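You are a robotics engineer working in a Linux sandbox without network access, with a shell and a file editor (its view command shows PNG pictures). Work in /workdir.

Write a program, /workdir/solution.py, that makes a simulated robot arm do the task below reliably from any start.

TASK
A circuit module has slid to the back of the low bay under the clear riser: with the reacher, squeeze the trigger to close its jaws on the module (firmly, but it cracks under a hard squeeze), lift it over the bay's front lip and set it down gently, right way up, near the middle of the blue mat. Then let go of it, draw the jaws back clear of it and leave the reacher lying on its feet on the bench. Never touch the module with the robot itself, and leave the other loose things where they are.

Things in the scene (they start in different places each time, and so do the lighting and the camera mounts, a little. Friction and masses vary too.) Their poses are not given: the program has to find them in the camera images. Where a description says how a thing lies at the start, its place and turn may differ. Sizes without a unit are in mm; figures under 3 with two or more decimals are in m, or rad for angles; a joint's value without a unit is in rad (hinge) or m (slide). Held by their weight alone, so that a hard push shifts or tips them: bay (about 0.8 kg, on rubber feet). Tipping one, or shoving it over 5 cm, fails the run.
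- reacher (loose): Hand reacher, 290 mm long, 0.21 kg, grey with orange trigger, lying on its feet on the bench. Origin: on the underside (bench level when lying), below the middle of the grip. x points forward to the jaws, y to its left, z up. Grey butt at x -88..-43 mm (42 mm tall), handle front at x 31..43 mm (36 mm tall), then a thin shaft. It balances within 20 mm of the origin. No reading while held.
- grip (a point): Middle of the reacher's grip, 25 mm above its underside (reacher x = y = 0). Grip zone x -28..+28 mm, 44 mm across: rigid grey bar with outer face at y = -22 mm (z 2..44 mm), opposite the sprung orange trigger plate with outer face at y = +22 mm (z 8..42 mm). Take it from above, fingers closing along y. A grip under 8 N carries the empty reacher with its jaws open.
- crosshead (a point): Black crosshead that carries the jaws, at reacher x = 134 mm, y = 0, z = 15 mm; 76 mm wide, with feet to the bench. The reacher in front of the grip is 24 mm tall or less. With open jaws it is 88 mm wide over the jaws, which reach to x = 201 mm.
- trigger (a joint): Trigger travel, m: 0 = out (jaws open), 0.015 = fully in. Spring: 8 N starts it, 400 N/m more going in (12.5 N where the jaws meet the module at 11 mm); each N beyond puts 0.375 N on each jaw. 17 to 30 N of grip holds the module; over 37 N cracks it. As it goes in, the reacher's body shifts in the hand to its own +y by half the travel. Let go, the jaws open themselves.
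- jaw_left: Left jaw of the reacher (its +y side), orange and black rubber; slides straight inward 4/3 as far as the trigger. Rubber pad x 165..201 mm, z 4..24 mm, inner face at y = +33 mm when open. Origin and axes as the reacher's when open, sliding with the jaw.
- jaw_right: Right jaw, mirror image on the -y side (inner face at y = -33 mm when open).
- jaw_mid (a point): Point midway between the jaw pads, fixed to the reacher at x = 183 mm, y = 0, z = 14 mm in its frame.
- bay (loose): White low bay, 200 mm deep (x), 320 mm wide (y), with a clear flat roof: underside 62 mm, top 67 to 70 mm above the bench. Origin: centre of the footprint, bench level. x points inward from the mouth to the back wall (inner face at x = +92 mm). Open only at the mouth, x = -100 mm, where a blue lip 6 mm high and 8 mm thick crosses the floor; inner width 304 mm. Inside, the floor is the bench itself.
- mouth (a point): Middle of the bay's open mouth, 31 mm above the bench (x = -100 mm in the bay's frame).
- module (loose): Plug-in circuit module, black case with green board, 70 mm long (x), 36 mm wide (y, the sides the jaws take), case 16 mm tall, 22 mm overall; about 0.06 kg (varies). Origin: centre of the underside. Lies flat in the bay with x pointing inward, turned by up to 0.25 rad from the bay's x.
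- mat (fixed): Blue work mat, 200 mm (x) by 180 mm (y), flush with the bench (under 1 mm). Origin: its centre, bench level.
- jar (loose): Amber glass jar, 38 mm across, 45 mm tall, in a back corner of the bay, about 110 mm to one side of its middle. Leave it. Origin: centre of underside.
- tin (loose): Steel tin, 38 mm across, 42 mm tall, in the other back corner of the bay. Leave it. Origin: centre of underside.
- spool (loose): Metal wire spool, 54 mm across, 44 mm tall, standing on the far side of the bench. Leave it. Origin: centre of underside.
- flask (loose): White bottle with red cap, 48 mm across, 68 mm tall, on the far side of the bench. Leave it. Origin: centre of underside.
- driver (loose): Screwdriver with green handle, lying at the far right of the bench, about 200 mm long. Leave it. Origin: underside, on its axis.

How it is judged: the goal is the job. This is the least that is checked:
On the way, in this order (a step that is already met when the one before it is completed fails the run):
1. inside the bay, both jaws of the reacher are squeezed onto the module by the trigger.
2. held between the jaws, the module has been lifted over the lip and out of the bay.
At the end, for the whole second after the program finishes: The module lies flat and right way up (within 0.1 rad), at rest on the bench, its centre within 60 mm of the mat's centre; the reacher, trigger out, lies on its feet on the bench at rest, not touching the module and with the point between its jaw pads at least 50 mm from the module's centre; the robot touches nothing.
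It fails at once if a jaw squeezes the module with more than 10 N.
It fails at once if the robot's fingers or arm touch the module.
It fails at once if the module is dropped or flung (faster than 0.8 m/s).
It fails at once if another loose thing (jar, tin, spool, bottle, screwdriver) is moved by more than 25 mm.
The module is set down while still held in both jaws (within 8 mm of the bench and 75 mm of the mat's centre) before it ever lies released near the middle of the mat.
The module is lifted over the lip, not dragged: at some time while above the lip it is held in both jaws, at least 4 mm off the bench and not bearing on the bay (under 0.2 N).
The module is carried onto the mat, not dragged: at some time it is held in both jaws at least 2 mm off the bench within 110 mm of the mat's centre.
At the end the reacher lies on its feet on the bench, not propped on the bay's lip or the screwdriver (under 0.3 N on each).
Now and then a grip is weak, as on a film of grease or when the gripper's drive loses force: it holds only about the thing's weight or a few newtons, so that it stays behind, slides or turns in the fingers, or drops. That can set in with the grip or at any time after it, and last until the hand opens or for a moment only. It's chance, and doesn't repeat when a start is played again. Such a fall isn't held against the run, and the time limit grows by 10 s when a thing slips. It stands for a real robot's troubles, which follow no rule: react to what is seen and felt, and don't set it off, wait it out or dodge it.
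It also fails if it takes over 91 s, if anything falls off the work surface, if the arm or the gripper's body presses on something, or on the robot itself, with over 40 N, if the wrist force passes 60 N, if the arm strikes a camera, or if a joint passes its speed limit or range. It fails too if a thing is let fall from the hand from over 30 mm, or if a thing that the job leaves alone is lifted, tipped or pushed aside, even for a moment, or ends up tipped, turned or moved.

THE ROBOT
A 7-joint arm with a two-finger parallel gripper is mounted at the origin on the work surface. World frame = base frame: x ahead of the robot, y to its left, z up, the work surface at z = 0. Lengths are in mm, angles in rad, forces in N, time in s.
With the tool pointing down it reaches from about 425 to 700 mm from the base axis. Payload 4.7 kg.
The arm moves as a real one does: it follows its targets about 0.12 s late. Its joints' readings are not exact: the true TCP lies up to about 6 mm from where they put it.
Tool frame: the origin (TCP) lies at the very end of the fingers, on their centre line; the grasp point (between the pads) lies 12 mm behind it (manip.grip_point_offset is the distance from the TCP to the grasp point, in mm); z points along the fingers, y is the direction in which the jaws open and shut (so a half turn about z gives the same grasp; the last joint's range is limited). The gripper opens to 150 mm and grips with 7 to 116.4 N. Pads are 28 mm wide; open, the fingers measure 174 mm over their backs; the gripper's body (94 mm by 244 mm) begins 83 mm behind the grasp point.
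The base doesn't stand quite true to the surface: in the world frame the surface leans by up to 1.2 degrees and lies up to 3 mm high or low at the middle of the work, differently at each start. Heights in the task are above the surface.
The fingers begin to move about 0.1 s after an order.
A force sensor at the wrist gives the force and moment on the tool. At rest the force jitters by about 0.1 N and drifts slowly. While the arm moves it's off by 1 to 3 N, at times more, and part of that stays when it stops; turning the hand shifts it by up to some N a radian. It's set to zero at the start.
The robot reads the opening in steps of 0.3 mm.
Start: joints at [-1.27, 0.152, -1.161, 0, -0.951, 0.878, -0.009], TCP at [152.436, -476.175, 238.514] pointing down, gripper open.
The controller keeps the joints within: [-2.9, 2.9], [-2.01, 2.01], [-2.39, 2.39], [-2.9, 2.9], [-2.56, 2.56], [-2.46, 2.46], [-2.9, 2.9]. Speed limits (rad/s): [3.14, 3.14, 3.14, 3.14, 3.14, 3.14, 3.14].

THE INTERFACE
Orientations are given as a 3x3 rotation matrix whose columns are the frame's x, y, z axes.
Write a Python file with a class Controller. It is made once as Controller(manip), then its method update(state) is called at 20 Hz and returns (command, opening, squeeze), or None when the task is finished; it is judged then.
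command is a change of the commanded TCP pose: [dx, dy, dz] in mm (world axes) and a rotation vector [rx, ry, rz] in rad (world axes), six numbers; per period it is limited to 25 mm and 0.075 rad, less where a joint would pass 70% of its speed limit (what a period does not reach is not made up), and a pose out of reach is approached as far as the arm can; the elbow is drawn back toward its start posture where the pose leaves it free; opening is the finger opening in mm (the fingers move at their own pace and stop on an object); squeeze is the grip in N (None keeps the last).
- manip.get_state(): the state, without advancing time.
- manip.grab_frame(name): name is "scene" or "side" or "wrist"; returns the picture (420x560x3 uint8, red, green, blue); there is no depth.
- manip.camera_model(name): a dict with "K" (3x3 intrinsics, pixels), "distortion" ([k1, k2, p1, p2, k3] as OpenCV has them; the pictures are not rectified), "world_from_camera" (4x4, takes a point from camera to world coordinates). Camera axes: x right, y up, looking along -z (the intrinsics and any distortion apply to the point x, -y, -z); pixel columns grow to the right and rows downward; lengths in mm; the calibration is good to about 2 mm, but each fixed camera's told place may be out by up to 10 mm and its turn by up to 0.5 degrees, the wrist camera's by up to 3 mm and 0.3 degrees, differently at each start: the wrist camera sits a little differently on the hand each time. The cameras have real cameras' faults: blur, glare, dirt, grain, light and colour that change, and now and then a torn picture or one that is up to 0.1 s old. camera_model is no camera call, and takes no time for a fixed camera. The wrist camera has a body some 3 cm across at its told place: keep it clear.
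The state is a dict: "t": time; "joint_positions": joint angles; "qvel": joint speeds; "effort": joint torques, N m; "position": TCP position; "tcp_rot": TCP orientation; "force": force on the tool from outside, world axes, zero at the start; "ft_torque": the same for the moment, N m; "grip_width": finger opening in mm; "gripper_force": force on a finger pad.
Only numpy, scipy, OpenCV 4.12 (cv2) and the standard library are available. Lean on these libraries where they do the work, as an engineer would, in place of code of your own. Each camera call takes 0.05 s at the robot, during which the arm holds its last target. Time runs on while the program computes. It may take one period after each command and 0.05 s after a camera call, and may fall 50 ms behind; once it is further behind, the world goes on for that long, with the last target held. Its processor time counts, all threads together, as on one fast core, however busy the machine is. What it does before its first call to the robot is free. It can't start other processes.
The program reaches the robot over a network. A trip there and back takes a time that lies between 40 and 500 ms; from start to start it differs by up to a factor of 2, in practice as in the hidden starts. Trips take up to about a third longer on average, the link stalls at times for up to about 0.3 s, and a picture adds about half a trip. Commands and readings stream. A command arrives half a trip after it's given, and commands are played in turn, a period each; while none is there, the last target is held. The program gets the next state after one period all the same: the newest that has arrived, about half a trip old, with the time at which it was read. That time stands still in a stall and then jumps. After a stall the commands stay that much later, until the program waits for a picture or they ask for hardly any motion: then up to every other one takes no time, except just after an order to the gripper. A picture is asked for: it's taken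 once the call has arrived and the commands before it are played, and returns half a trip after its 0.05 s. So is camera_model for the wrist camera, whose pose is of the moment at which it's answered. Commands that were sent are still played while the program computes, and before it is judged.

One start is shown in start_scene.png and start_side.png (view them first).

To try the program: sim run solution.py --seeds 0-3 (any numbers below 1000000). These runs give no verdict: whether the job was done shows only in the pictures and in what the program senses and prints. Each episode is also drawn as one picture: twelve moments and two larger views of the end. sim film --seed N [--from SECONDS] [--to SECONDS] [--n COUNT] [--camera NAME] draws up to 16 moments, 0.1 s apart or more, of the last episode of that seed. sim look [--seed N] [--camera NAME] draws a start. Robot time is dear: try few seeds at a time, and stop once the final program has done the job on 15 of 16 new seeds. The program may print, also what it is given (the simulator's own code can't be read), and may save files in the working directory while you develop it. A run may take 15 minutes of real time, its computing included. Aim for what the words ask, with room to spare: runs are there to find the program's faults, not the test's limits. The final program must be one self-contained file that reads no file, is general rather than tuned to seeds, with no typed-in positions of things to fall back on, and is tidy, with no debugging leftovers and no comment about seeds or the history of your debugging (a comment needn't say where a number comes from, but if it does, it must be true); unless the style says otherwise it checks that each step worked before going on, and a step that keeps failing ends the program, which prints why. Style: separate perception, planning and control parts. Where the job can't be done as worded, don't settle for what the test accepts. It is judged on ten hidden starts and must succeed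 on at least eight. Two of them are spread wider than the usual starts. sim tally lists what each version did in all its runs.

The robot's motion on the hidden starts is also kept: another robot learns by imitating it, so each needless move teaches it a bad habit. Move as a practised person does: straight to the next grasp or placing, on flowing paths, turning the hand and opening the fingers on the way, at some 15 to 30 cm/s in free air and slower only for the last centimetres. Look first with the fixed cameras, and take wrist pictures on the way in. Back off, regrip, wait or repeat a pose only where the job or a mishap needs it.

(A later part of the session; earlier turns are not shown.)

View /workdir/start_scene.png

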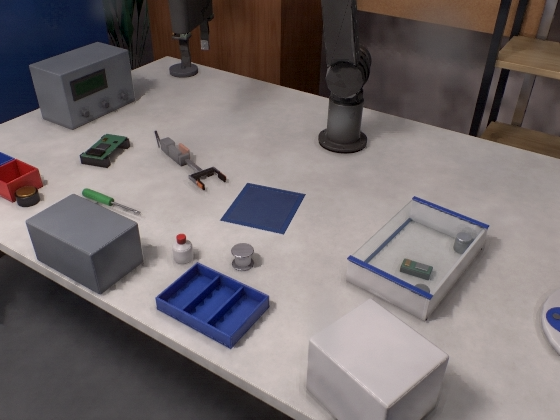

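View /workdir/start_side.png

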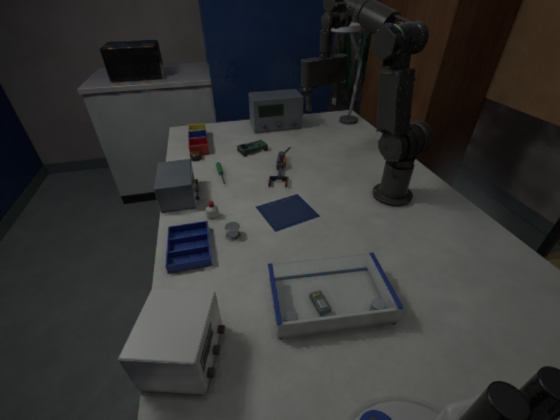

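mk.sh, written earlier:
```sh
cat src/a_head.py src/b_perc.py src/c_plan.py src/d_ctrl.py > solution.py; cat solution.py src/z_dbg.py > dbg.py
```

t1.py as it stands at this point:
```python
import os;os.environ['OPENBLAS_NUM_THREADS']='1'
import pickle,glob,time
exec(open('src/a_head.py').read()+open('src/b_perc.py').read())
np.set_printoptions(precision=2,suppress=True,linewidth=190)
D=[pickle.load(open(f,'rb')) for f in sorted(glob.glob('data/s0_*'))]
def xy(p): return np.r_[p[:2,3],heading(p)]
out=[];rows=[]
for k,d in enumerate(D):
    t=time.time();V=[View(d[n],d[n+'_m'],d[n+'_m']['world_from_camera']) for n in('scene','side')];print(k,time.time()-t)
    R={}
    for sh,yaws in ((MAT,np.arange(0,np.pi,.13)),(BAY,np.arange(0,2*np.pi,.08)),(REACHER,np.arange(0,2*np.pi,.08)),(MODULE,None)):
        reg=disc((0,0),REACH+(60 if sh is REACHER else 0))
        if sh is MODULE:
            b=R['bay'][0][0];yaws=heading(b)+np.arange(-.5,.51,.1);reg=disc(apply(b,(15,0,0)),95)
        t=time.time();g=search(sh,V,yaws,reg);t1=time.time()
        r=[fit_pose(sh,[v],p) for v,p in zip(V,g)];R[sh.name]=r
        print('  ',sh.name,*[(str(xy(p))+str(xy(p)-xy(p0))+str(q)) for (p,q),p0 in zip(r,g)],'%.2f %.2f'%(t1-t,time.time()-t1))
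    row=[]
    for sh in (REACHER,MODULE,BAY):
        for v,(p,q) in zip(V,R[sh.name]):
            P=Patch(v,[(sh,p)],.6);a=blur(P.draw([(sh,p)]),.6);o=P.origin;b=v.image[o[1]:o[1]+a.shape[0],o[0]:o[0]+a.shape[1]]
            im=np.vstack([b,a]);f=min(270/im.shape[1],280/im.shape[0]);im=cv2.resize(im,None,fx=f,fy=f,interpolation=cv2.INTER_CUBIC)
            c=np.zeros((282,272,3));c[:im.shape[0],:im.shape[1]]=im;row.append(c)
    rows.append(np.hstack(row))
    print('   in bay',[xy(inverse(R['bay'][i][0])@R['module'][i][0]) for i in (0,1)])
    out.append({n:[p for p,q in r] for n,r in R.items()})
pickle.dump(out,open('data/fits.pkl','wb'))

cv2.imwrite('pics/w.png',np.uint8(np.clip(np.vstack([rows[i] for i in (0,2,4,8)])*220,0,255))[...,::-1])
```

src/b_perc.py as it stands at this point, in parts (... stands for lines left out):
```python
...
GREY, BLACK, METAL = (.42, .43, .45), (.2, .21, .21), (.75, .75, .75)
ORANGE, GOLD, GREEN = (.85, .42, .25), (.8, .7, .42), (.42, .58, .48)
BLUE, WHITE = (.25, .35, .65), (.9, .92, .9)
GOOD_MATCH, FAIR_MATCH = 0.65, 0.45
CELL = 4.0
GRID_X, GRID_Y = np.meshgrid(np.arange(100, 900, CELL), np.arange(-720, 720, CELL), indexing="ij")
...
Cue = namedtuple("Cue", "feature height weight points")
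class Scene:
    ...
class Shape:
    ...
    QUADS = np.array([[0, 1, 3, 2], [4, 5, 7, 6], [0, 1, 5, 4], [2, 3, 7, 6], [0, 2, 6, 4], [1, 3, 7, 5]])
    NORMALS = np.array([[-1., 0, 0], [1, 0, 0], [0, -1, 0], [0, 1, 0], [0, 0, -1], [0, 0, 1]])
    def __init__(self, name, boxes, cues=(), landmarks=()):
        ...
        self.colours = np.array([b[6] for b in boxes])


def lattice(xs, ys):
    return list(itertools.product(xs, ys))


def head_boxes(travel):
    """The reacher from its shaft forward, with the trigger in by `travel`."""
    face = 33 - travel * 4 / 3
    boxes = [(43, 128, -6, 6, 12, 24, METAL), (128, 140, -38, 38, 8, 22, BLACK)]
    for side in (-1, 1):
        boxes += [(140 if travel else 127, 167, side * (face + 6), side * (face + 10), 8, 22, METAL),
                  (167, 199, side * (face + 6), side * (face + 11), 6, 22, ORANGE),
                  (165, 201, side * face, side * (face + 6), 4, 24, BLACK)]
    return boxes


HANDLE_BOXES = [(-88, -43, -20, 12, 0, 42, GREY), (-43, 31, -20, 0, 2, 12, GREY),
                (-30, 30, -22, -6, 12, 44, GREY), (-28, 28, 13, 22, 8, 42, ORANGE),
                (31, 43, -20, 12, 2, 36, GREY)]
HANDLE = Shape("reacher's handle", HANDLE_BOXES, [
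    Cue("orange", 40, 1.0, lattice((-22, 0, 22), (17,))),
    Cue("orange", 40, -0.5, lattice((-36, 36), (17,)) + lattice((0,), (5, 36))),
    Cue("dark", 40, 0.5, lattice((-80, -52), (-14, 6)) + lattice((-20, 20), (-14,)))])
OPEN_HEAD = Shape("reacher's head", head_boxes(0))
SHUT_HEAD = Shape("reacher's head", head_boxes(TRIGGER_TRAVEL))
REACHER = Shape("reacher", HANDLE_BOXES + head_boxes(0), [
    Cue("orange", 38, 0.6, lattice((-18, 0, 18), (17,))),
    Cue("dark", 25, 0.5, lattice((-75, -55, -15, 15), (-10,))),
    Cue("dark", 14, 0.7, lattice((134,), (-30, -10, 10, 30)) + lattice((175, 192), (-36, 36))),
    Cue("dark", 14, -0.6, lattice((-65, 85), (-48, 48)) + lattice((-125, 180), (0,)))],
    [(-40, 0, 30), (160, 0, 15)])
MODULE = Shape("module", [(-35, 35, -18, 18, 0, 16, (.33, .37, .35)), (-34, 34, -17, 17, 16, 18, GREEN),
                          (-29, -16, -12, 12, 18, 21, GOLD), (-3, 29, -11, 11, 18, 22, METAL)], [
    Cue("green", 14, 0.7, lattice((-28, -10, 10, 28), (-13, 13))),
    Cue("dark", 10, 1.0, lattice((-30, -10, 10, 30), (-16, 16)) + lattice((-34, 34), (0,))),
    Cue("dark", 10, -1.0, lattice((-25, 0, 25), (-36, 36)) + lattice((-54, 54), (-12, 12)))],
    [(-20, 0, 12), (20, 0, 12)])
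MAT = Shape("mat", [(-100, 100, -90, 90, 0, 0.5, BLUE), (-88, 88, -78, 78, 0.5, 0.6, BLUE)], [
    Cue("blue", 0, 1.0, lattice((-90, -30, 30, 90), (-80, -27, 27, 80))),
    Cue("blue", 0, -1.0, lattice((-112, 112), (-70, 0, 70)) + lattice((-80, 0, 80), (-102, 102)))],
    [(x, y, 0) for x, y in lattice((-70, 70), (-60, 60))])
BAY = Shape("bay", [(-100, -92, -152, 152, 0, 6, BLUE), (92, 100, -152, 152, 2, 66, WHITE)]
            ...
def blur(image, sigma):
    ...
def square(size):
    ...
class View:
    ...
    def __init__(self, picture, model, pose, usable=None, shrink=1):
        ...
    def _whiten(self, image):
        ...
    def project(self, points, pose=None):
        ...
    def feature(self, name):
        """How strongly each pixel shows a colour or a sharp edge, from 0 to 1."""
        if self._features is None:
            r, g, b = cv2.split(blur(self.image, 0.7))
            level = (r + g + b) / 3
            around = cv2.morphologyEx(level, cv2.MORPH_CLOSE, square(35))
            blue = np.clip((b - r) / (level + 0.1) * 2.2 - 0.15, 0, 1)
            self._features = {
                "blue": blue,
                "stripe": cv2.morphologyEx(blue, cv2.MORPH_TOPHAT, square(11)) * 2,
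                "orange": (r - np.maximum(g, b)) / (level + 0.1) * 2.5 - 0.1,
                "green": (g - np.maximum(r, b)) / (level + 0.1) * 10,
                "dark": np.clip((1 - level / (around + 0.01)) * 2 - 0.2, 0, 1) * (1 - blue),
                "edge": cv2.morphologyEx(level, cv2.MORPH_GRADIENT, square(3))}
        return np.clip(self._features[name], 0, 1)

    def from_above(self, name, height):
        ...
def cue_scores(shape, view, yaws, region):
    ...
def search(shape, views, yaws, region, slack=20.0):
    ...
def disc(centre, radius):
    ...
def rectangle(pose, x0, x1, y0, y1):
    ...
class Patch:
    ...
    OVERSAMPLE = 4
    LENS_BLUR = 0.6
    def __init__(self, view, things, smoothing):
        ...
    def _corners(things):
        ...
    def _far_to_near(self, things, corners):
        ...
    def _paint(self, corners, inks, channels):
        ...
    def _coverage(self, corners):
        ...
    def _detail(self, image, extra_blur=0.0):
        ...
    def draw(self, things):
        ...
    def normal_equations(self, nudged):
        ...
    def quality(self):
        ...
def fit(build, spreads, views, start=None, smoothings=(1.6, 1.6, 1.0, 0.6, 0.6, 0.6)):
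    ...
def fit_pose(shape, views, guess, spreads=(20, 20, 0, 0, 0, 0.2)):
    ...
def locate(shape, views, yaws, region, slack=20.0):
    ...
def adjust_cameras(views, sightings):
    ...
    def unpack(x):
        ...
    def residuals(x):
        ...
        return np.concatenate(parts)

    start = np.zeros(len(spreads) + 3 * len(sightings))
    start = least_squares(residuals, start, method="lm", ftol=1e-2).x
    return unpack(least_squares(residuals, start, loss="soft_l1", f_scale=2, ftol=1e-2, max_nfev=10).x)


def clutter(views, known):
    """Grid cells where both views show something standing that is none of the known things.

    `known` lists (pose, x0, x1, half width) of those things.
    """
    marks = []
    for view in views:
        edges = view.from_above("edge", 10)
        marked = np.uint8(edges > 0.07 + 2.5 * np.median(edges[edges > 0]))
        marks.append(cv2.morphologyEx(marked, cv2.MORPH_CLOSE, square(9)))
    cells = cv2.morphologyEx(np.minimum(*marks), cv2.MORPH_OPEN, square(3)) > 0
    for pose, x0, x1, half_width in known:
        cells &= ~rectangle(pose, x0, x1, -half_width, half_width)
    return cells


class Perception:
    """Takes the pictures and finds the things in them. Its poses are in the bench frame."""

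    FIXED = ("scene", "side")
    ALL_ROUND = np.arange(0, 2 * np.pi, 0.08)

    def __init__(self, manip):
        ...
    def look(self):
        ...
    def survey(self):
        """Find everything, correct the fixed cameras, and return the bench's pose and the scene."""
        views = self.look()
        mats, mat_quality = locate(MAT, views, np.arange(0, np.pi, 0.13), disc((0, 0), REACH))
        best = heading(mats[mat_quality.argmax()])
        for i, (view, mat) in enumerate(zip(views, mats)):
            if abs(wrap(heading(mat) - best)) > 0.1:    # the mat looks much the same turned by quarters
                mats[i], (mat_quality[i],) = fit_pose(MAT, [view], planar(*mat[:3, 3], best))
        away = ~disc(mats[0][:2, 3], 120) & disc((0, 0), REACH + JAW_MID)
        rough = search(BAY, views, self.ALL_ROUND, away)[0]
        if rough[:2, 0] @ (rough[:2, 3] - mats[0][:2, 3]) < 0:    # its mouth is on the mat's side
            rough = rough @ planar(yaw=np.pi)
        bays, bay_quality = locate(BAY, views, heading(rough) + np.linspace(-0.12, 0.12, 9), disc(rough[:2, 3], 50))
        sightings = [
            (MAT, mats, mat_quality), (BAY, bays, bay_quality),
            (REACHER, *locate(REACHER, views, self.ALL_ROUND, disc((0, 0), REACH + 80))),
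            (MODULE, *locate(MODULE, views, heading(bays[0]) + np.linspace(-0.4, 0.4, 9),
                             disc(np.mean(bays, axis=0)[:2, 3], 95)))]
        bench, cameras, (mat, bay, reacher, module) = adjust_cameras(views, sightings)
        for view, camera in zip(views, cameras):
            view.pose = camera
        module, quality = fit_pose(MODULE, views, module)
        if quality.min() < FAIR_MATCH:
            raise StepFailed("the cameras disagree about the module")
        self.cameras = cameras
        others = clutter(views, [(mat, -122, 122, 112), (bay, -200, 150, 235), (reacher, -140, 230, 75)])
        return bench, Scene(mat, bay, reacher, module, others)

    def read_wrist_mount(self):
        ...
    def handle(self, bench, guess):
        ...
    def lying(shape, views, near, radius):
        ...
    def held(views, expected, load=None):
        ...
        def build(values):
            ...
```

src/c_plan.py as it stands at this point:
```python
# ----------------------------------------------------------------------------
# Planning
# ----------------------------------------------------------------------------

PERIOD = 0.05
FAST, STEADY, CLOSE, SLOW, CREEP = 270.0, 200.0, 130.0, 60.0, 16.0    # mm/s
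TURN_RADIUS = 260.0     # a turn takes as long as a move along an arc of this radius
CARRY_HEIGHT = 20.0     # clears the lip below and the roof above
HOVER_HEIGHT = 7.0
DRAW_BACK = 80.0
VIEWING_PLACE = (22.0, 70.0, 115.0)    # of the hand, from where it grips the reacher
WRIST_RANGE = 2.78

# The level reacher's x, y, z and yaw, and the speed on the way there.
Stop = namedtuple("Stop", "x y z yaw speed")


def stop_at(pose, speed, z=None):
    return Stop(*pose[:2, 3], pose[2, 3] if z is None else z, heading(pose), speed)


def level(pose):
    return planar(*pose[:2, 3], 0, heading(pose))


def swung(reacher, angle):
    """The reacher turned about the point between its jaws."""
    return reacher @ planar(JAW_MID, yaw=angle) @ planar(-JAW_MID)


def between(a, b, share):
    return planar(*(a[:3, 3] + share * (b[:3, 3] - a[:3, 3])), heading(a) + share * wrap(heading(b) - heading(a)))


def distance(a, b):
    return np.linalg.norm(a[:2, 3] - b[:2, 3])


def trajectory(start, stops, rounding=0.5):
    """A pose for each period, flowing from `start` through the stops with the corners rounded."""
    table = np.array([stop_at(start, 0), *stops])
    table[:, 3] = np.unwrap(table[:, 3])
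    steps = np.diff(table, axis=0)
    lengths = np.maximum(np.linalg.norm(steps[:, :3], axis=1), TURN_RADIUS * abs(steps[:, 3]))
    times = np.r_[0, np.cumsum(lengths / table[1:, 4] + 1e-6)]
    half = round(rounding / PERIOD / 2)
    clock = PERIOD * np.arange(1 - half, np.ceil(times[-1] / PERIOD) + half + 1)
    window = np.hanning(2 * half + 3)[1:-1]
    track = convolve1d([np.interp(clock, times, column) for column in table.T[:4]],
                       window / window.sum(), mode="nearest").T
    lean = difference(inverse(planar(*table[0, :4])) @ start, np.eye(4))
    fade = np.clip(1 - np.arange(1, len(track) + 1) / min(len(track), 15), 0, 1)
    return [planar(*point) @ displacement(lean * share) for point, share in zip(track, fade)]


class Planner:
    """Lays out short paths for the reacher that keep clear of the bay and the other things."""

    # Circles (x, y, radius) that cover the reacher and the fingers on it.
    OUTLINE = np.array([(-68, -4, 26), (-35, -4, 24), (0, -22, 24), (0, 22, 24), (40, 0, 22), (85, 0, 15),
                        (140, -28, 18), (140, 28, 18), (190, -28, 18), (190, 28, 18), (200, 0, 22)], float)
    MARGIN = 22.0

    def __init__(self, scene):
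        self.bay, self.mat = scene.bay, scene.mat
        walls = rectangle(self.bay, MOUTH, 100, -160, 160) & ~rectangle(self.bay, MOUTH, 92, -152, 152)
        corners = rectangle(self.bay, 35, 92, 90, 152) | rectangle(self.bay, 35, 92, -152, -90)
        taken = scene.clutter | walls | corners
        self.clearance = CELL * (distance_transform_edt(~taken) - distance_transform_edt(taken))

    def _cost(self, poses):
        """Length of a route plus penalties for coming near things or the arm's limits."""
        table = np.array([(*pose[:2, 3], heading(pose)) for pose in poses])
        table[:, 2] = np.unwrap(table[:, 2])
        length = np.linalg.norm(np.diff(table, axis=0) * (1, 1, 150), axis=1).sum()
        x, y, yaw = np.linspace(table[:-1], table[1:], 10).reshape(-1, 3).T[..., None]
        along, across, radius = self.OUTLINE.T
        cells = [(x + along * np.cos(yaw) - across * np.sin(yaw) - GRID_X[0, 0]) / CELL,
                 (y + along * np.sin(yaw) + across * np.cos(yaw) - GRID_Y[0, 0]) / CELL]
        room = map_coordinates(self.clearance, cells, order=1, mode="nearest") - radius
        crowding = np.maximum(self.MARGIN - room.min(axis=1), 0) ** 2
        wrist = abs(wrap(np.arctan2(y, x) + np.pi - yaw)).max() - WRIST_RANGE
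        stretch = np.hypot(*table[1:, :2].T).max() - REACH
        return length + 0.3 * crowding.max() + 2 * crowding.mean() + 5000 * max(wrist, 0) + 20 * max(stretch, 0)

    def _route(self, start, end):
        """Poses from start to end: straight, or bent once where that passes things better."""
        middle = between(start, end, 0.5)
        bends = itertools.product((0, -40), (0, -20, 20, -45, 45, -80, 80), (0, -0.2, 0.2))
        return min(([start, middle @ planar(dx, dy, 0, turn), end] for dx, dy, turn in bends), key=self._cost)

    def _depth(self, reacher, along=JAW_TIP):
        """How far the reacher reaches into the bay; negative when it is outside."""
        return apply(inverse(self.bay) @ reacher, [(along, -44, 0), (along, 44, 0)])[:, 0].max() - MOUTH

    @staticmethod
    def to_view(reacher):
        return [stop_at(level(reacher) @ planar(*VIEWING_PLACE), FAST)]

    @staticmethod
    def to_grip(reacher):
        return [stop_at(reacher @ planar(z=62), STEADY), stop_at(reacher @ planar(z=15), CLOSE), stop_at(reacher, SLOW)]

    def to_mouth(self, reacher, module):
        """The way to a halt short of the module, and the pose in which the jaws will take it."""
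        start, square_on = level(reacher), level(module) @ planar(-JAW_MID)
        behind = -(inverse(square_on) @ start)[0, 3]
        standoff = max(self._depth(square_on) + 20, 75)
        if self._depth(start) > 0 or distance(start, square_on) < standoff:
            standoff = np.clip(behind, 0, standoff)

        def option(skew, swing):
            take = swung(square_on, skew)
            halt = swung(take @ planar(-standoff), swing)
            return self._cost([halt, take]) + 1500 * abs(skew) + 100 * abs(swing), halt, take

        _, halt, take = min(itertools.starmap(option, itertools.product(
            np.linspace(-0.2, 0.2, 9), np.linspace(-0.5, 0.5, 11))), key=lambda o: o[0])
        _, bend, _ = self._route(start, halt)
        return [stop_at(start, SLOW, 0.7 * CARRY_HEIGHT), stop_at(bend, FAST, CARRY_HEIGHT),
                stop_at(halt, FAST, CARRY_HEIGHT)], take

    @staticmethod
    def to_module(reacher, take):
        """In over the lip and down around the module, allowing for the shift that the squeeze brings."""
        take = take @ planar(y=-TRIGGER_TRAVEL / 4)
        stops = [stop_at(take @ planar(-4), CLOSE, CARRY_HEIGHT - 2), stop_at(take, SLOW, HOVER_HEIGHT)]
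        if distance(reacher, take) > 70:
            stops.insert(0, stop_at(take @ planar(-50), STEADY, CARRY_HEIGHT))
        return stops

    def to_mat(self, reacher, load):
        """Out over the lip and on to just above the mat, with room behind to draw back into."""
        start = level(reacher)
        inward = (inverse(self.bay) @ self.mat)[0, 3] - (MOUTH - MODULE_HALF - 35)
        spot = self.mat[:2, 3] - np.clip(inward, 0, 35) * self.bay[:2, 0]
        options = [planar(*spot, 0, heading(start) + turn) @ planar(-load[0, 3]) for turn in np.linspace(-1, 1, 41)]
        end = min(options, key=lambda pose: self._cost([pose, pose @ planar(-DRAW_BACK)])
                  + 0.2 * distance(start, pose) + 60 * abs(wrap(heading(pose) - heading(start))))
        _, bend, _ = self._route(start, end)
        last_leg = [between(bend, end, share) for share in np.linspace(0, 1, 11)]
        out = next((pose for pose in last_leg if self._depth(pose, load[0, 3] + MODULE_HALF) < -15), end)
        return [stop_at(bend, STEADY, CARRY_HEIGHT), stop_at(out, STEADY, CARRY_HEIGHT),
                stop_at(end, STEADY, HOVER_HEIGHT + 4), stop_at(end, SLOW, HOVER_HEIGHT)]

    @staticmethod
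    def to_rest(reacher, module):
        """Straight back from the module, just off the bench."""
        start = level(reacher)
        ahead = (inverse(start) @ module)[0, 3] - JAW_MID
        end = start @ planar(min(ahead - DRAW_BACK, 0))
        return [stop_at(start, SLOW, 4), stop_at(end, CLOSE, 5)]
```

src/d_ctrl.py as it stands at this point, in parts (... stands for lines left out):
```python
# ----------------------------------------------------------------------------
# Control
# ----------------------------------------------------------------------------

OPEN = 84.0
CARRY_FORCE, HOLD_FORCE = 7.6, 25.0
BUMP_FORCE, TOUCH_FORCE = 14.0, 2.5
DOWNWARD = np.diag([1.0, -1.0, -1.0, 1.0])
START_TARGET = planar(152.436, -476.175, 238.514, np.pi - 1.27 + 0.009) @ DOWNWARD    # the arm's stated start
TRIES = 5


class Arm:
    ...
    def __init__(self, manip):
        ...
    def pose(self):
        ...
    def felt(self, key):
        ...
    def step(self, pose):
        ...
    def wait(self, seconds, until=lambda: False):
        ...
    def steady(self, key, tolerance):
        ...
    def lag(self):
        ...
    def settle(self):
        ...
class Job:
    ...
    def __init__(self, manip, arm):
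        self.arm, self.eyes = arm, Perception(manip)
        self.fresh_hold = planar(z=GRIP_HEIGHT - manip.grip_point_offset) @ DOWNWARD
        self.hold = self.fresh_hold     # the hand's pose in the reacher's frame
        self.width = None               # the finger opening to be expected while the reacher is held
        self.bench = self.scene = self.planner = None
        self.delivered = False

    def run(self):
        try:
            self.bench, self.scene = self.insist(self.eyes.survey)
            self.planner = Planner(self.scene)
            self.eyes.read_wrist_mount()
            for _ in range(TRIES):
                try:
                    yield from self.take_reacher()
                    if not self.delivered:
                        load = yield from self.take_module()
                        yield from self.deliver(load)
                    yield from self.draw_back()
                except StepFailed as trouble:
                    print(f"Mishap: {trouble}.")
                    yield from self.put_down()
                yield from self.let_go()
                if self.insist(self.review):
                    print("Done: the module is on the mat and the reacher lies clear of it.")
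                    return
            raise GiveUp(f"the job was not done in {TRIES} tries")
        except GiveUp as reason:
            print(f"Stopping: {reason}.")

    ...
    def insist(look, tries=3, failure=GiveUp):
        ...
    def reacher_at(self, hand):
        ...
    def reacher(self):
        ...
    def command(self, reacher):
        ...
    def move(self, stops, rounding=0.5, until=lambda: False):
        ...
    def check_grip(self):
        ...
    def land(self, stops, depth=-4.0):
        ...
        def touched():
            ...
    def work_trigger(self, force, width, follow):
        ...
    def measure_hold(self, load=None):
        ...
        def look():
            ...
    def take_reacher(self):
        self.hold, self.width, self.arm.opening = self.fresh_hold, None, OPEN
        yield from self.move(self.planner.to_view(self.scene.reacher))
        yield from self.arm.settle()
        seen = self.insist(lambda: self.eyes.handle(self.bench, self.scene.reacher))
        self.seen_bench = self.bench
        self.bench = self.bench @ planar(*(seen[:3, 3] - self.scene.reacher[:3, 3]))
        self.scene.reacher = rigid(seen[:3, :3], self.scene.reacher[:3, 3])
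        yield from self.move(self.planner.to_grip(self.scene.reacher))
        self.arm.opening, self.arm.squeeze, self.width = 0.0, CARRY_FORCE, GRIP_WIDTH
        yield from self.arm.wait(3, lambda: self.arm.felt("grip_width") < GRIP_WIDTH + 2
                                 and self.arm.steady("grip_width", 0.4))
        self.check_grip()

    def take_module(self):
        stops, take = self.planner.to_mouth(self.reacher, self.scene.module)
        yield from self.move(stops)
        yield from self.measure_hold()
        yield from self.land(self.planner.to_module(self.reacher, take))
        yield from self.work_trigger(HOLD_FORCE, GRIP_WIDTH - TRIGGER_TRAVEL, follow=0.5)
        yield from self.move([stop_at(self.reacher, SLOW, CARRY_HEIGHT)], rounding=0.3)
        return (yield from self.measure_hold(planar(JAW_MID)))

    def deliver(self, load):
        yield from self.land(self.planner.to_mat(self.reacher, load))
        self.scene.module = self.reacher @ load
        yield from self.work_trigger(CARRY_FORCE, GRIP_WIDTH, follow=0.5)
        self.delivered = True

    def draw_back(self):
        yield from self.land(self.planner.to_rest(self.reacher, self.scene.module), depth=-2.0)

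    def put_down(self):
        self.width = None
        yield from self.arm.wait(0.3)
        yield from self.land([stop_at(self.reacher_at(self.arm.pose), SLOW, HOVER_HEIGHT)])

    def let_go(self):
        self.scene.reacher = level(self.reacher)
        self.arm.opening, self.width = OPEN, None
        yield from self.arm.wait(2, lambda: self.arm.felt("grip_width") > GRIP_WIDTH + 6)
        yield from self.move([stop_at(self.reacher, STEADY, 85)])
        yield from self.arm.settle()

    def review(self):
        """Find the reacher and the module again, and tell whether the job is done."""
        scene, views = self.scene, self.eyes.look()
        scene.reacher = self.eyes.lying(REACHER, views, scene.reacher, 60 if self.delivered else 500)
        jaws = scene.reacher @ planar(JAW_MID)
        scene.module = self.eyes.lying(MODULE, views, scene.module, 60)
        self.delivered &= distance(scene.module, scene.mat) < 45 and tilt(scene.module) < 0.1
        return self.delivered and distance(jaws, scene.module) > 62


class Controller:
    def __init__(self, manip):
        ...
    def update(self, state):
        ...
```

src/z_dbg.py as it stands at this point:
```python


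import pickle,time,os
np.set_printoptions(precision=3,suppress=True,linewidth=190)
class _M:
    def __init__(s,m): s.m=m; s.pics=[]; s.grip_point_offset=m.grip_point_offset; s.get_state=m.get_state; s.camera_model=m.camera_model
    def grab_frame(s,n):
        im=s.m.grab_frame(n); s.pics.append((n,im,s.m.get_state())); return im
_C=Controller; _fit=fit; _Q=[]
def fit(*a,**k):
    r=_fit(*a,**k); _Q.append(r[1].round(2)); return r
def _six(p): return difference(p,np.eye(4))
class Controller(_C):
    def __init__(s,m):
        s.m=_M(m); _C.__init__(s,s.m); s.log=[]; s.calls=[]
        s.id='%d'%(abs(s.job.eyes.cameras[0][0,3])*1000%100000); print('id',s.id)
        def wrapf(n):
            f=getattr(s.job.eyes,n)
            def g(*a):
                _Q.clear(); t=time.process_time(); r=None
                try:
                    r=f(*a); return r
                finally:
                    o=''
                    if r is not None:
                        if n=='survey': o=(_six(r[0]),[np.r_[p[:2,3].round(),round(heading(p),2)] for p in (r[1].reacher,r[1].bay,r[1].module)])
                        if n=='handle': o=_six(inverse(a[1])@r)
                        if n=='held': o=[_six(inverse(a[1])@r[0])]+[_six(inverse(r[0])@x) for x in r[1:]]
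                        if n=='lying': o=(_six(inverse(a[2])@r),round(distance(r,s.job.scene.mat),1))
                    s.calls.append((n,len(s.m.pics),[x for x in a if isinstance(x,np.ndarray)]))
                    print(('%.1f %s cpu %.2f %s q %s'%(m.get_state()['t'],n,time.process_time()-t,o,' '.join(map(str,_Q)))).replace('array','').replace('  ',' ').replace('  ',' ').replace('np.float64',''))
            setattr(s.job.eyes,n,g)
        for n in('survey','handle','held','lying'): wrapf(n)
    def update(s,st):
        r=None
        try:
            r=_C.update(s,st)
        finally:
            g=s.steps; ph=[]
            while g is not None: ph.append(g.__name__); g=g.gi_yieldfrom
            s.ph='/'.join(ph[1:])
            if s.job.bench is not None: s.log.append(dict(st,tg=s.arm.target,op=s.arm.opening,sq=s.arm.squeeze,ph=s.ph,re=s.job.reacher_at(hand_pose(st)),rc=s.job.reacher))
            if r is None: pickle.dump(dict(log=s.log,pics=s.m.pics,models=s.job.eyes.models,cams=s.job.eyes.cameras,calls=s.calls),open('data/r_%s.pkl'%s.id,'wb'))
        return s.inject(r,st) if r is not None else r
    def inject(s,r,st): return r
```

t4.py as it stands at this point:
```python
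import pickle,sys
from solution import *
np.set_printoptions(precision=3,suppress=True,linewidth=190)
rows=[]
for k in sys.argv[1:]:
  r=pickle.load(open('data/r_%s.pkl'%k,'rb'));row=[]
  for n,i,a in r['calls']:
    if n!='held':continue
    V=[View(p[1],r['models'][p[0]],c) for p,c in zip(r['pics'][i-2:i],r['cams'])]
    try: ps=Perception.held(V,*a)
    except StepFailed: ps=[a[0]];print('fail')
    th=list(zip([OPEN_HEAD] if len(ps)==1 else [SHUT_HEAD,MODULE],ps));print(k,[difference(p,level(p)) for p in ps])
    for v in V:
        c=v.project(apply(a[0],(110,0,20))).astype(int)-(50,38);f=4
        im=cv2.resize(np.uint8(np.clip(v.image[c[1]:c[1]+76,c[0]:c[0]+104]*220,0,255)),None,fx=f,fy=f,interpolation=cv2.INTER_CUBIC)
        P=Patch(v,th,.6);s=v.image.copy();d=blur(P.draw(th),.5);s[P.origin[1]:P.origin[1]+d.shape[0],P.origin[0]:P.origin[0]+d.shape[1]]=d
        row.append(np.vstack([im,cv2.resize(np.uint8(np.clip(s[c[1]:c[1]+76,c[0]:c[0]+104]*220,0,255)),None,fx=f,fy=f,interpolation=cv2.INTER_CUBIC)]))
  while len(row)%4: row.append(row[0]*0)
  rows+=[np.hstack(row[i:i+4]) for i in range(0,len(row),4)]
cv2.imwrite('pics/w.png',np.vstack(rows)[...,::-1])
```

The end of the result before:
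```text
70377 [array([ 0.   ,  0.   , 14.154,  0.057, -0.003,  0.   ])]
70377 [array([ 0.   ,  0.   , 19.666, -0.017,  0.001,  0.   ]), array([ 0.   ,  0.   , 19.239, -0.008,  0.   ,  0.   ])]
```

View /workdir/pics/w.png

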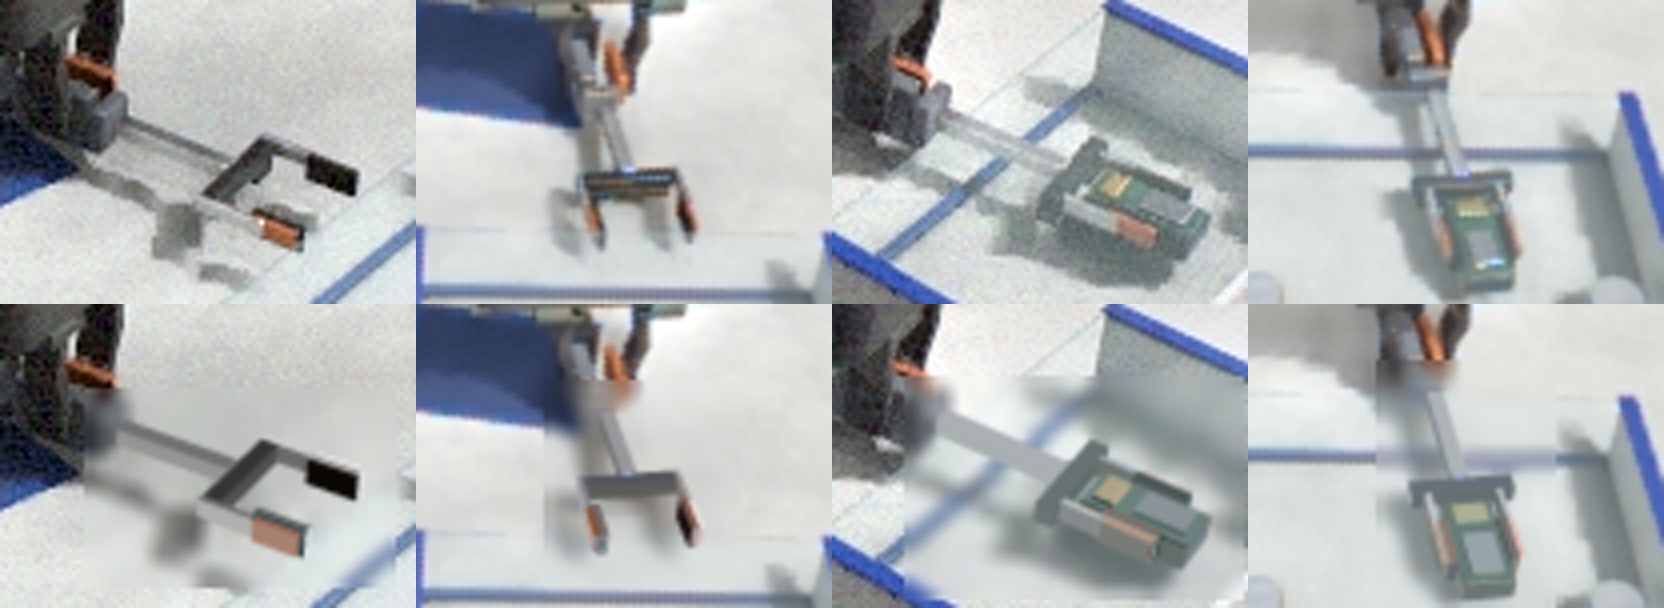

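```bash
cd /workdir; cat > ed.py <<'E'
def edit(p,*pairs):
    s=open(p).read()
    for a,b in zip(pairs[::2],pairs[1::2]):
        if isinstance(a,tuple):
            i=s.index(a[0]);j=s.index(a[1],i) if a[1] else len(s);s=s[:i]+b+s[j:]
        else:
            assert a in s,a
            s=s.replace(a,b)
    open(p,'w').write(s)
E
python3 - <<'E'
from ed import edit
edit('src/b_perc.py',
('def head_boxes','HANDLE = Shape'),'''def handle_boxes(travel):
    """The reacher behind its shaft, with the trigger in by `travel`."""
    return [(-88, -43, -20, 12, 0, 42, GREY), (-43, 31, -20, 0, 2, 12, GREY), (-30, 30, -22, -6, 12, 44, GREY),
            (-28, 28, 13 - travel, 22 - travel, 8, 42, ORANGE), (31, 43, -20, 12, 0, 36, GREY)]


def reacher_boxes(travel):
    face = 33 - travel * 4 / 3
    boxes = [*handle_boxes(travel), (43, 128, -6, 6, 12, 24, METAL), (128, 140, -38, 38, 8, 22, BLACK)]
    for side in (-1, 1):
        boxes += [(129, 139, side * 20, side * 30, 0, 8, BLACK),
                  (140 if travel else 127, 167, side * (face + 6), side * (face + 10), 8, 22, METAL),
                  (167, 199, side * (face + 6), side * (face + 11), 6, 22, ORANGE),
                  (165, 201, side * face, side * (face + 6), 4, 24, BLACK)]
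    return boxes


''',
'handle", HANDLE_BOXES','handle", handle_boxes(0)',
('OPEN_HEAD = ','    Cue("orange", 38'),'''SQUEEZED = Shape("reacher", reacher_boxes(TRIGGER_TRAVEL))
HAND = Shape("hand", [(-15, 15, 20, 36, -95, 0, BLACK), (-15, 15, -36, -20, -95, 0, BLACK),
                      (-50, 50, -125, 125, -220, -88, BLACK)])
REACHER = Shape("reacher", reacher_boxes(0), [
''',
'''        return np.clip(self._features[name], 0, 1)
''','''        return np.clip(self._features[name], 0, 1) * self.usable

    def hide(self, shape, pose, border=1):
        """Leave out, from now on, the pixels that a thing takes up."""
        mask = np.zeros(self.usable.shape, np.uint8)
        for box in self.project(apply(pose, shape.corners)):
            cv2.fillConvexPoly(mask, cv2.convexHull(np.int32(box.round())), 1)
        self.usable = self.usable & (cv2.dilate(mask, square(2 * border + 1)) == 0)
''',
('def clutter','class Perception'),'''def clutter(views, mat, bay, reacher):
    """Grid cells where both views show something other than the mat, the bay and the reacher."""
    def outlined(height):
        marks = []
        for view in views:
            edges = view.from_above("edge", height)
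            marked = np.uint8(edges > 0.05 + 2.2 * np.median(edges[edges > 0]))
            marks.append(cv2.morphologyEx(marked, cv2.MORPH_CLOSE, square(11)))
        return np.minimum(*marks)

    for view, (shape, pose) in itertools.product(views, ((MAT, mat), (BAY, bay), (REACHER, reacher))):
        view.hide(shape, pose, border=3)
    # Where the bay and the reacher cast shadows, only what shows at several heights counts.
    shaded = rectangle(bay, -190, 150, -235, 235) | rectangle(reacher, -140, 230, -70, 70)
    cells = outlined(8) & np.where(shaded, outlined(24) & outlined(40), np.uint8(1))
    cells[rectangle(bay, -150, 110, -170, 170)] = 0
    return cv2.dilate(cv2.erode(cells, square(3)), square(5)) > 0


''',
'''        others = clutter(views, [(mat, -122, 122, 112), (bay, -200, 150, 235), (reacher, -140, 230, 75)])
        return bench, Scene(mat, bay, reacher, module, others)''','''        return bench, Scene(mat, bay, reacher, module, clutter(views, mat, bay, reacher))''',
('    @staticmethod\n    def lying',None),'''    @staticmethod
    def lying(shape, views, places):
        """A loose thing, perhaps propped on something, near one of some places (pose, radius)."""
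        found = []
        for near, radius in places:
            yaws = heading(near) + np.linspace(-1, 1, 27)
            for guess in search(shape, views, yaws, disc(near[:2, 3], radius), slack=8):
                found.append(fit_pose(shape, views, guess, (10, 10, 3, 0.03, 0.06, 0.2)))
        pose, quality = max(found, key=lambda match: match[1].mean())
        if quality.mean() < FAIR_MATCH:
            raise StepFailed(f"the {shape.name} was not found lying right way up")
        for view in views:
            view.hide(shape, pose, border=0)
        return pose

    @staticmethod
    def held(views, hand, expected, load=None):
        """The reacher in the hand, and the module if it is expected at `load` in the reacher's frame."""
        def build(values):
            reacher = expected @ displacement(values[:6])
            if load is None:
                return [(REACHER, reacher)]
            return [(SQUEEZED, reacher), (MODULE, reacher @ load @ displacement(values[6:]))]

        for view in views:
            view.hide(HAND, hand, border=0)
        spreads = [6, 5, 4, 0, 0.02, 0.015] + ([] if load is None else [4, 0, 1.5, 0, 0.04, 0])
        best = None
        for dy, dz, pitch in ((0, 0, 0), (7, 0, 0), (-7, 0, 0), (0, 0, 0.09), (0, 0, -0.07), (0, -15, 0)):
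            start = np.zeros(len(spreads))
            start[[1, 2, 4]] = dy, dz, pitch
            values, quality = fit(build, spreads, views, start)
            if best is None or quality.mean() > best[1]:
                best = values, quality.mean()
            if best[1] > GOOD_MATCH:
                break
        if best[1] < FAIR_MATCH:
            raise StepFailed("the reacher is not where the hand should be holding it")
        return [pose for _, pose in build(best[0])]


''')
edit('src/c_plan.py',
"270.0, 200.0, 130.0, 60.0, 16.0","270.0, 210.0, 150.0, 50.0, 14.0",
"rounding=0.5","rounding",
"stop_at(start, SLOW, 0.7 * CARRY_HEIGHT)","stop_at(start, SLOW, CARRY_HEIGHT)",
"take @ planar(y=-TRIGGER_TRAVEL / 4)","take @ planar(y=-TRIGGER_TRAVEL / 3)",
"[stop_at(start, SLOW, 4), stop_at(end, CLOSE, 5)]","[stop_at(start, SLOW, HOVER_HEIGHT + 2), stop_at(end, CLOSE, HOVER_HEIGHT)]",
"planar(z=62), STEADY), stop_at(reacher @ planar(z=15), CLOSE)","planar(z=62), STEADY), stop_at(reacher @ planar(z=6), CLOSE)")
edit('src/d_ctrl.py',
"OPEN = 84.0","OPEN = 76.0\nHOLDING_WIDTH = 32.2    # with the jaws' rubber pressed onto the module",
"BUMP_FORCE, TOUCH_FORCE = 14.0, 2.5","BUMP_FORCE, PRESS_FORCE, TOUCH_FORCE = 7.0, 22.0, 2.5",
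"self.bench = self.scene = self.planner = None","self.surveyed = self.bench = None   # the bench in the world: as surveyed, and as the hand last found it\n        self.scene = self.planner = None",
"self.bench, self.scene = self.insist","self.surveyed, self.scene = self.insist",
('    def move(','    # Steps'),'''    def move(self, stops, rounding=0.7, until=lambda: False):
        """Play a path, breaking off on a bump or when the grip changes."""
        calm = self.arm.felt("force")
        for pose in trajectory(self.reacher, stops, rounding):
            if until():
                return
            force = self.arm.felt("force") - calm
            if np.hypot(*force[:2]) > BUMP_FORCE or force[2] > PRESS_FORCE:
                raise StepFailed("the hand or the reacher bumped into something")
            self.check_grip()
            yield self.command(pose)

    def grip_error(self):
        """The finger opening's departure from the expected one, as a share of what is allowed."""
        if self.width is None:
            return 0.0
        return abs(self.arm.felt("grip_width") - self.width) / (3.0 if self.width == GRIP_WIDTH else 1.6)

    def check_grip(self):
        if self.grip_error() > 1:
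            raise StepFailed(f"the fingers are {self.arm.felt('grip_width'):.1f} mm apart, not {self.width:.0f} mm")

    def land(self, stops, lowest=-9.0):
        """Follow the stops and creep on down until the bench is felt. Tells whether it was."""
        end = stops[-1]
        lift = []

        def touched():
            at = self.reacher_at(self.arm.pose)
            if distance(at, planar(end.x, end.y)) < 40:
                lift.append(self.arm.recent[-1]["force"][2])
            return len(lift) > 3 and at[2, 3] < end.z and min(lift[-2:]) - np.median(lift[:10]) > TOUCH_FORCE

        yield from self.move([*stops, end._replace(z=lowest, speed=CREEP)], until=touched)
        yield from self.arm.wait(0.5, lambda: touched() or self.arm.lag() < 2)
        if not touched():
            return False
        self.bench = self.bench @ planar(z=self.reacher_at(self.arm.pose)[2, 3])
        yield self.command(planar(end.x, end.y, 1.0, end.yaw))
        return True

    def work_trigger(self, force, width):
        """Change the grip gradually, and wait for the trigger to follow."""
        for squeeze in np.linspace(self.arm.squeeze, force, 9)[1:]:
            self.arm.squeeze = squeeze
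            yield from self.arm.wait(PERIOD)
        self.hold, self.width = planar(y=(width - self.width) / 2) @ self.hold, width
        yield from self.arm.wait(1.5, lambda: self.grip_error() < 0.8)
        self.check_grip()

    def measure_hold(self, load=None):
        """See how the reacher sits in the hand and allow for it. Returns where the module sits in it."""
        def look():
            views = self.eyes.look()
            hand = self.arm.pose
            return hand, self.eyes.held(views, inverse(self.bench) @ hand, self.reacher_at(hand), load)

        yield from self.arm.settle()
        hand, (reacher, *module) = self.insist(look, 2, StepFailed)
        slip = difference(inverse(self.reacher_at(hand)) @ reacher, np.eye(4))
        if abs(slip[0]) > 14 or slip[2] < -11 or not -0.12 < slip[4] < 0.06:
            raise StepFailed("the reacher has slipped in the fingers")
        self.bench = self.bench @ planar(*(self.reacher_at(hand)[:3, 3] - reacher[:3, 3]))
        self.hold = inverse(self.bench @ reacher) @ hand
        if not module:
            return None
        if tilt(module[0]) > 0.3 or module[0][2, 3] < max(reacher[2, 3] - 10, 3):
            raise StepFailed("the module is not hanging level in the jaws")
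        return inverse(reacher) @ module[0]

''',
"        self.hold, self.width, self.arm.opening = self.fresh_hold, None, OPEN","        self.bench, self.hold, self.arm.opening = self.surveyed, self.fresh_hold, OPEN",
"        self.seen_bench = self.bench\n","",
'''self.reacher, take))
        yield from self.work_trigger(HOLD_FORCE, GRIP_WIDTH - TRIGGER_TRAVEL, follow=0.5)''','''self.reacher, take), lowest=1.5)
        yield from self.work_trigger(HOLD_FORCE, HOLDING_WIDTH)''',
('    def deliver','    def let_go'),'''    def deliver(self, load):
        yield from self.move(self.planner.to_mat(self.reacher, load))
        load = yield from self.measure_hold(load)
        if not (yield from self.land([stop_at(self.reacher, SLOW, HOVER_HEIGHT)])):
            raise StepFailed("the bench was not felt under the module")
        self.scene.module = self.reacher @ load
        yield from self.work_trigger(CARRY_FORCE, GRIP_WIDTH)
        self.delivered = True

    def draw_back(self):
        yield from self.land(self.planner.to_rest(self.reacher, self.scene.module), lowest=-3.0)

    def put_down(self):
        """After a mishap, stop where the hand is and lower whatever it still holds."""
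        self.width = None
        here = self.reacher_at(self.arm.pose)
        yield from self.arm.settle()
        if self.arm.felt("grip_width") > 25:
            yield from self.land([stop_at(self.reacher, SLOW, HOVER_HEIGHT)], lowest=0.0)

''',
('        scene.reacher = self.eyes.lying','        self.delivered &='),'''        scene.reacher = self.eyes.lying(REACHER, views, [(scene.reacher, 500)])
        jaws = scene.reacher @ planar(JAW_MID)
        scene.module = self.eyes.lying(MODULE, views, [
            (scene.module, 30), (between(jaws, scene.module, 0.5), distance(jaws, scene.module) / 2 + 50)])
''')
edit('src/c_plan.py',('        last_leg =','    @staticmethod\n    def to_rest'),'''        return [stop_at(bend, STEADY, CARRY_HEIGHT), stop_at(end, STEADY, CARRY_HEIGHT - 2)]

''',"def _depth(self, reacher, along=JAW_TIP)","def _depth(self, reacher)","[(along, -44, 0), (along, 44, 0)]","[(JAW_TIP, -44, 0), (JAW_TIP, 44, 0)]")
edit('src/z_dbg.py',"o=[_six(inverse(a[1])@r[0])]","o=[_six(inverse(a[2])@r[0])]","_six(inverse(a[2])@r),","_six(inverse(a[2][0][0])@r),")
edit('t4.py',"[OPEN_HEAD]","[REACHER]","SHUT_HEAD","SQUEEZED","ps=[a[0]]","ps=[a[1]]","apply(a[0]","apply(a[1]")
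E
sh mk.sh; sim run dbg.py --seeds 0-3
```

```text
seed 0: ran (44.14 s, 1.92 s of it while the program computed)
  peaks (forces smoothed over 0.04 s; joint_speed as a share of its limit): {'wrist_N': 20.39, 'joint_speed': 0.28}
  printed:
    id 70377
    1.1 survey cpu 0.67 (([ 0.008, 0.016, -2.935, 0.009, -0.005, 0. ]), [([ 413. , -293. , 1.53]), ([473. , 427. , 1.38]), ([444. , 442. , 1.5])]) q [0.95] [0.92] [0.61] [0.84] [0.43] [0.8] [0.81] [0.9] [0.85] [0.89 0.85]
    3.6 handle cpu 0.04 [-16.696 3.512 -2.171 0.  0.  0.015] q [0.59]
    9.2 held cpu 0.07 [([ 0.623, 2.465, -2.467, -0. , -0.027, 0.015])] q [0.8 0.84]
    13.6 held cpu 0.13 [([-0.612, 2.279, -0.192, -0. , 0.023, -0.017]), ([180.778, -0. , 0.586, -0. , -0.01 , -0. ])] q [0.66 0.82]
    17.3 held cpu 0.10 [([-3.16 , -3.366, 1.402, 0. , 0.024, 0.002]), ([183.063, -0. , 2.41 , -0. , -0.044, -0. ])] q [0.8 0.83]
    Mishap: the fingers are 40.5 mm apart, not 44 mm.
    25.1 lying cpu 0.20 (([ 4.962, 0.831, -1.552, -0.071, -0.03 , -0.003]), (179.2)) q [0.71 0.71] [0.69 0.75]
    25.2 lying cpu 0.12 (([-2.637, -0.189, -5.066, -0.017, 0.004, 0.009]), (4.6)) q [0.76 0.91] [0.76 0.93] [0.76 0.92] [0.76 0.92]
    26.9 handle cpu 0.04 [-11.701 2.224 3.143 -0.  -0.  0.003] q [0.58]
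    31.1 held cpu 0.08 [([-5.112, -0.223, 2.418, -0. , 0.029, 0.015])] q [0.74 0.85]
    34.4 held cpu 0.11 [([-1.214, -0.587, -1.429, -0. , 0.008, -0.002]), ([184.758, 0. , 0.035, 0. , 0.01 , -0. ])] q [0.81 0.85]
    35.8 held cpu 0.11 [([-3.072, -0.368, 3.063, -0. , 0.021, 0.001]), ([186.007, 0. , 1.126, -0. , -0.04 , -0. ])] q [0.8 0.84]
    42.6 lying cpu 0.20 (([ 7.074, -0.51 , -2.012, 0.008, -0.019, -0.022]), (257.8)) q [0.74 0.8 ] [0.76 0.8 ]
    42.8 lying cpu 0.13 (([ 3.645, 1.814, -3.97 , -0.011, -0.002, -0.035]), (2.6)) q [0.78 0.89] [0.77 0.88] [0.78 0.88] [0.77 0.88]
    Done: the module is on the mat and the reacher lies clear of it.
seed 1: ran (23.72 s, 1.37 s of it while the program computed)
  peaks (forces smoothed over 0.04 s; joint_speed as a share of its limit): {'wrist_N': 14.82, 'joint_speed': 0.2}
  printed:
    id 88508
    1.1 survey cpu 0.66 (([ 0.003, 0.002, 1.816, -0.002, 0.003, 0. ]), [([ 569. , -299. , 1.79]), ([580. , 364. , 1.75]), ([587. , 362. , 1.69])]) q [0.94] [0.96] [0.59] [0.85] [0.59] [0.8] [0.82] [0.79] [0.88] [0.83 0.88]
    3.7 handle cpu 0.04 [-5.717 15.147 -0.336 0.  0.  0.001] q [0.8]
    8.8 held cpu 0.08 [([ 0.114, 1.74 , 1.754, -0. , -0.014, 0.015])] q [0.78 0.77]
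    12.7 held cpu 0.14 [([-3.726, 1.754, -2.536, -0. , 0.007, -0.014]), ([186.224, 0. , 1.743, 0. , 0.017, -0. ])] q [0.75 0.81]
    15.8 held cpu 0.10 [([-1.823, -1.834, 3.32 , 0. , 0.032, 0.002]), ([186.897, 0. , 4.444, -0. , -0.03 , -0. ])] q [0.73 0.86]
    22.2 lying cpu 0.21 (([ 2.807, -2.257, -2.328, 0.002, -0.022, -0.014]), (261.5)) q [0.78 0.78] [0.79 0.78]
    22.4 lying cpu 0.13 (([-0.689, -1.646, -5.61 , -0.001, -0.044, -0.054]), (3.6)) q [0.83 0.84] [0.83 0.83] [0.83 0.83] [0.83 0.83]
    Done: the module is on the mat and the reacher lies clear of it.
seed 2: ran (42.54 s, 1.83 s of it while the program computed)
  peaks (forces smoothed over 0.04 s; joint_speed as a share of its limit): {'wrist_N': 31.75, 'joint_speed': 0.26}
  printed:
    id 84984
    1.1 survey cpu 0.57 (([ 0.003, 0.004, -1.893, 0.004, -0.003, 0. ]), [([ 555. , -205. , 1.63]), ([524. , 307. , 1.41]), ([507. , 315. , 1.2])]) q [0.85] [0.82] [0.83] [0.9] [0.75] [0.83] [0.84] [0.88] [0.83 0.85]
    4.0 handle cpu 0.04 [-20.965 26.783 -3.389 0.  0.  -0.006] q [0.75]
    9.1 held cpu 0.07 [([-7.439, 1.68 , -4.5 , -0. , -0.027, 0.024])] q [0.81 0.79]
    13.5 held cpu 0.12 [([-6.702, 5.738, -1.348, 0. , 0.022, -0.018]), ([186.209, -0. , 2.451, 0. , 0.034, 0. ])] q [0.78 0.76]
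    16.5 held cpu 0.10 [([ 5.334, -3.052, 2.975, -0. , 0.008, 0.011]), ([186.577, -0. , 1.316, 0. , -0.041, 0. ])] q [0.84 0.87]
    Mishap: the fingers are 40.8 mm apart, not 44 mm.
    23.8 lying cpu 0.21 (([ 3.813, 1.91 , -5.53 , -0.021, -0.035, -0.028]), (177.2)) q [0.73 0.74] [0.74 0.75]
    24.0 lying cpu 0.12 (([ 0.45 , -0.694, -1.071, 0.006, 0.052, -0.005]), (6.4)) q [0.92 0.92] [0.92 0.92] [0.92 0.91] [0.92 0.92]
    25.5 handle cpu 0.04 [-24.922 12.956 8.986 0.  0.  0.019] q [0.83]
    29.5 held cpu 0.07 [([-3.507, 1.559, 2.219, 0. , -0.008, 0.016])] q [0.8 0.86]
    32.8 held cpu 0.10 [([-0.821, 2.143, 0.428, 0. , 0.008, -0.011]), ([183.097, -0. , -2.781, 0. , -0.014, 0. ])] q [0.81 0.89]
    34.1 held cpu 0.10 [([ 1.518, -0.507, 1.132, -0. , -0.001, 0.004]), ([182.304, -0. , -3.652, 0. , -0.042, 0. ])] q [0.85 0.87]
    41.1 lying cpu 0.21 (([ 3.259, -1.454, -5.857, 0.004, -0.036, -0.011]), (259.1)) q [0.76 0.84] [0.76 0.85]
    41.2 lying cpu 0.14 (([ 4.131, -0.882, 4.01 , 0.003, -0.021, -0.033]), (4.7)) q [0.88 0.85] [0.89 0.85] [0.89 0.85] [0.86 0.83]
    Done: the module is on the mat and the reacher lies clear of it.
seed 3: ran (40.81 s, 1.83 s of it while the program computed)
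  peaks (forces smoothed over 0.04 s; joint_speed as a share of its limit): {'wrist_N': 17.8, 'joint_speed': 0.3}
  printed:
    id 71027
    1.1 survey cpu 0.60 (([ 0. , -0. , -0.17 , -0.003, -0.001, 0. ]), [([ 604. , -284. , 2.07]), ([434. , 396. , 1.6]), ([441. , 387. , 1.44])]) q [0.91] [0.95] [0.73] [0.84] [0.85] [0.92] [0.86] [0.94] [0.86 0.93]
    4.1 handle cpu 0.04 [-0.563 11.092 -6.128 0.  0. -0. ] q [0.63]
    9.9 held cpu 0.07 [([ 0.05 , 5.465, -7.494, 0. , -0.043, -0.012])] q [0.84 0.8 ]
    14.2 held cpu 0.13 [([-2.345, 1.641, 1. , 0. , 0.042, -0.011]), ([182.309, 0. , 1.978, -0. , -0.026, 0. ])] q [0.8 0.79]
    Mishap: the hand or the reacher bumped into something.
    20.1 lying cpu 0.23 (([ 3.323, -14.883, -4.303, -0.018, -0.016, 0.017]), (52.9)) q [0.7 0.71] [0.7 0.72]
    20.2 lying cpu 0.15 (([-151.001, -53.397, 0.313, -0.042, -0.021, 0.024]), (191.8)) q [0.31 0.69] [0.63 0.26] [0.96 0.83] [0.74 0.7 ]
    21.8 handle cpu 0.04 [-7.106 4.729 -5.539 0.  0.  0.015] q [0.65]
    26.0 held cpu 0.08 [([-0.67 , -2.507, -0.587, 0. , -0.024, 0.006])] q [0.75 0.71]
    29.4 held cpu 0.11 [([-2.192, 4.87 , -0.555, 0. , 0.025, -0.038]), ([184.804, 0. , -1.034, 0. , -0.103, 0. ])] q [0.81 0.83]
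    31.9 held cpu 0.10 [([ 2.92 , -4.213, 5.847, -0. , 0.026, 0.019]), ([184.247, 0. , 1.165, 0. , -0.079, 0. ])] q [0.82 0.85]
    39.3 lying cpu 0.20 (([ 0.471, -1.709, -2.295, -0.003, -0.017, 0.01 ]), (260.4)) q [0.81 0.81] [0.8 0.81]
    39.4 lying cpu 0.13 (([-1.231, -0.362, 0.648, -0.042, 0.063, 0.009]), (1.5)) q [0.91 0.85] [0.93 0.81] [0.92 0.82] [0.93 0.81]
    Done: the module is on the mat and the reacher lies clear of it.
seed 0 drawn, picture: /workdir/pics/film_18_0.png
seed 1 drawn, picture: /workdir/pics/film_18_1.png
seed 2 drawn, picture: /workdir/pics/film_18_2.png
seed 3 drawn, picture: /workdir/pics/film_18_3.png
4 run
```

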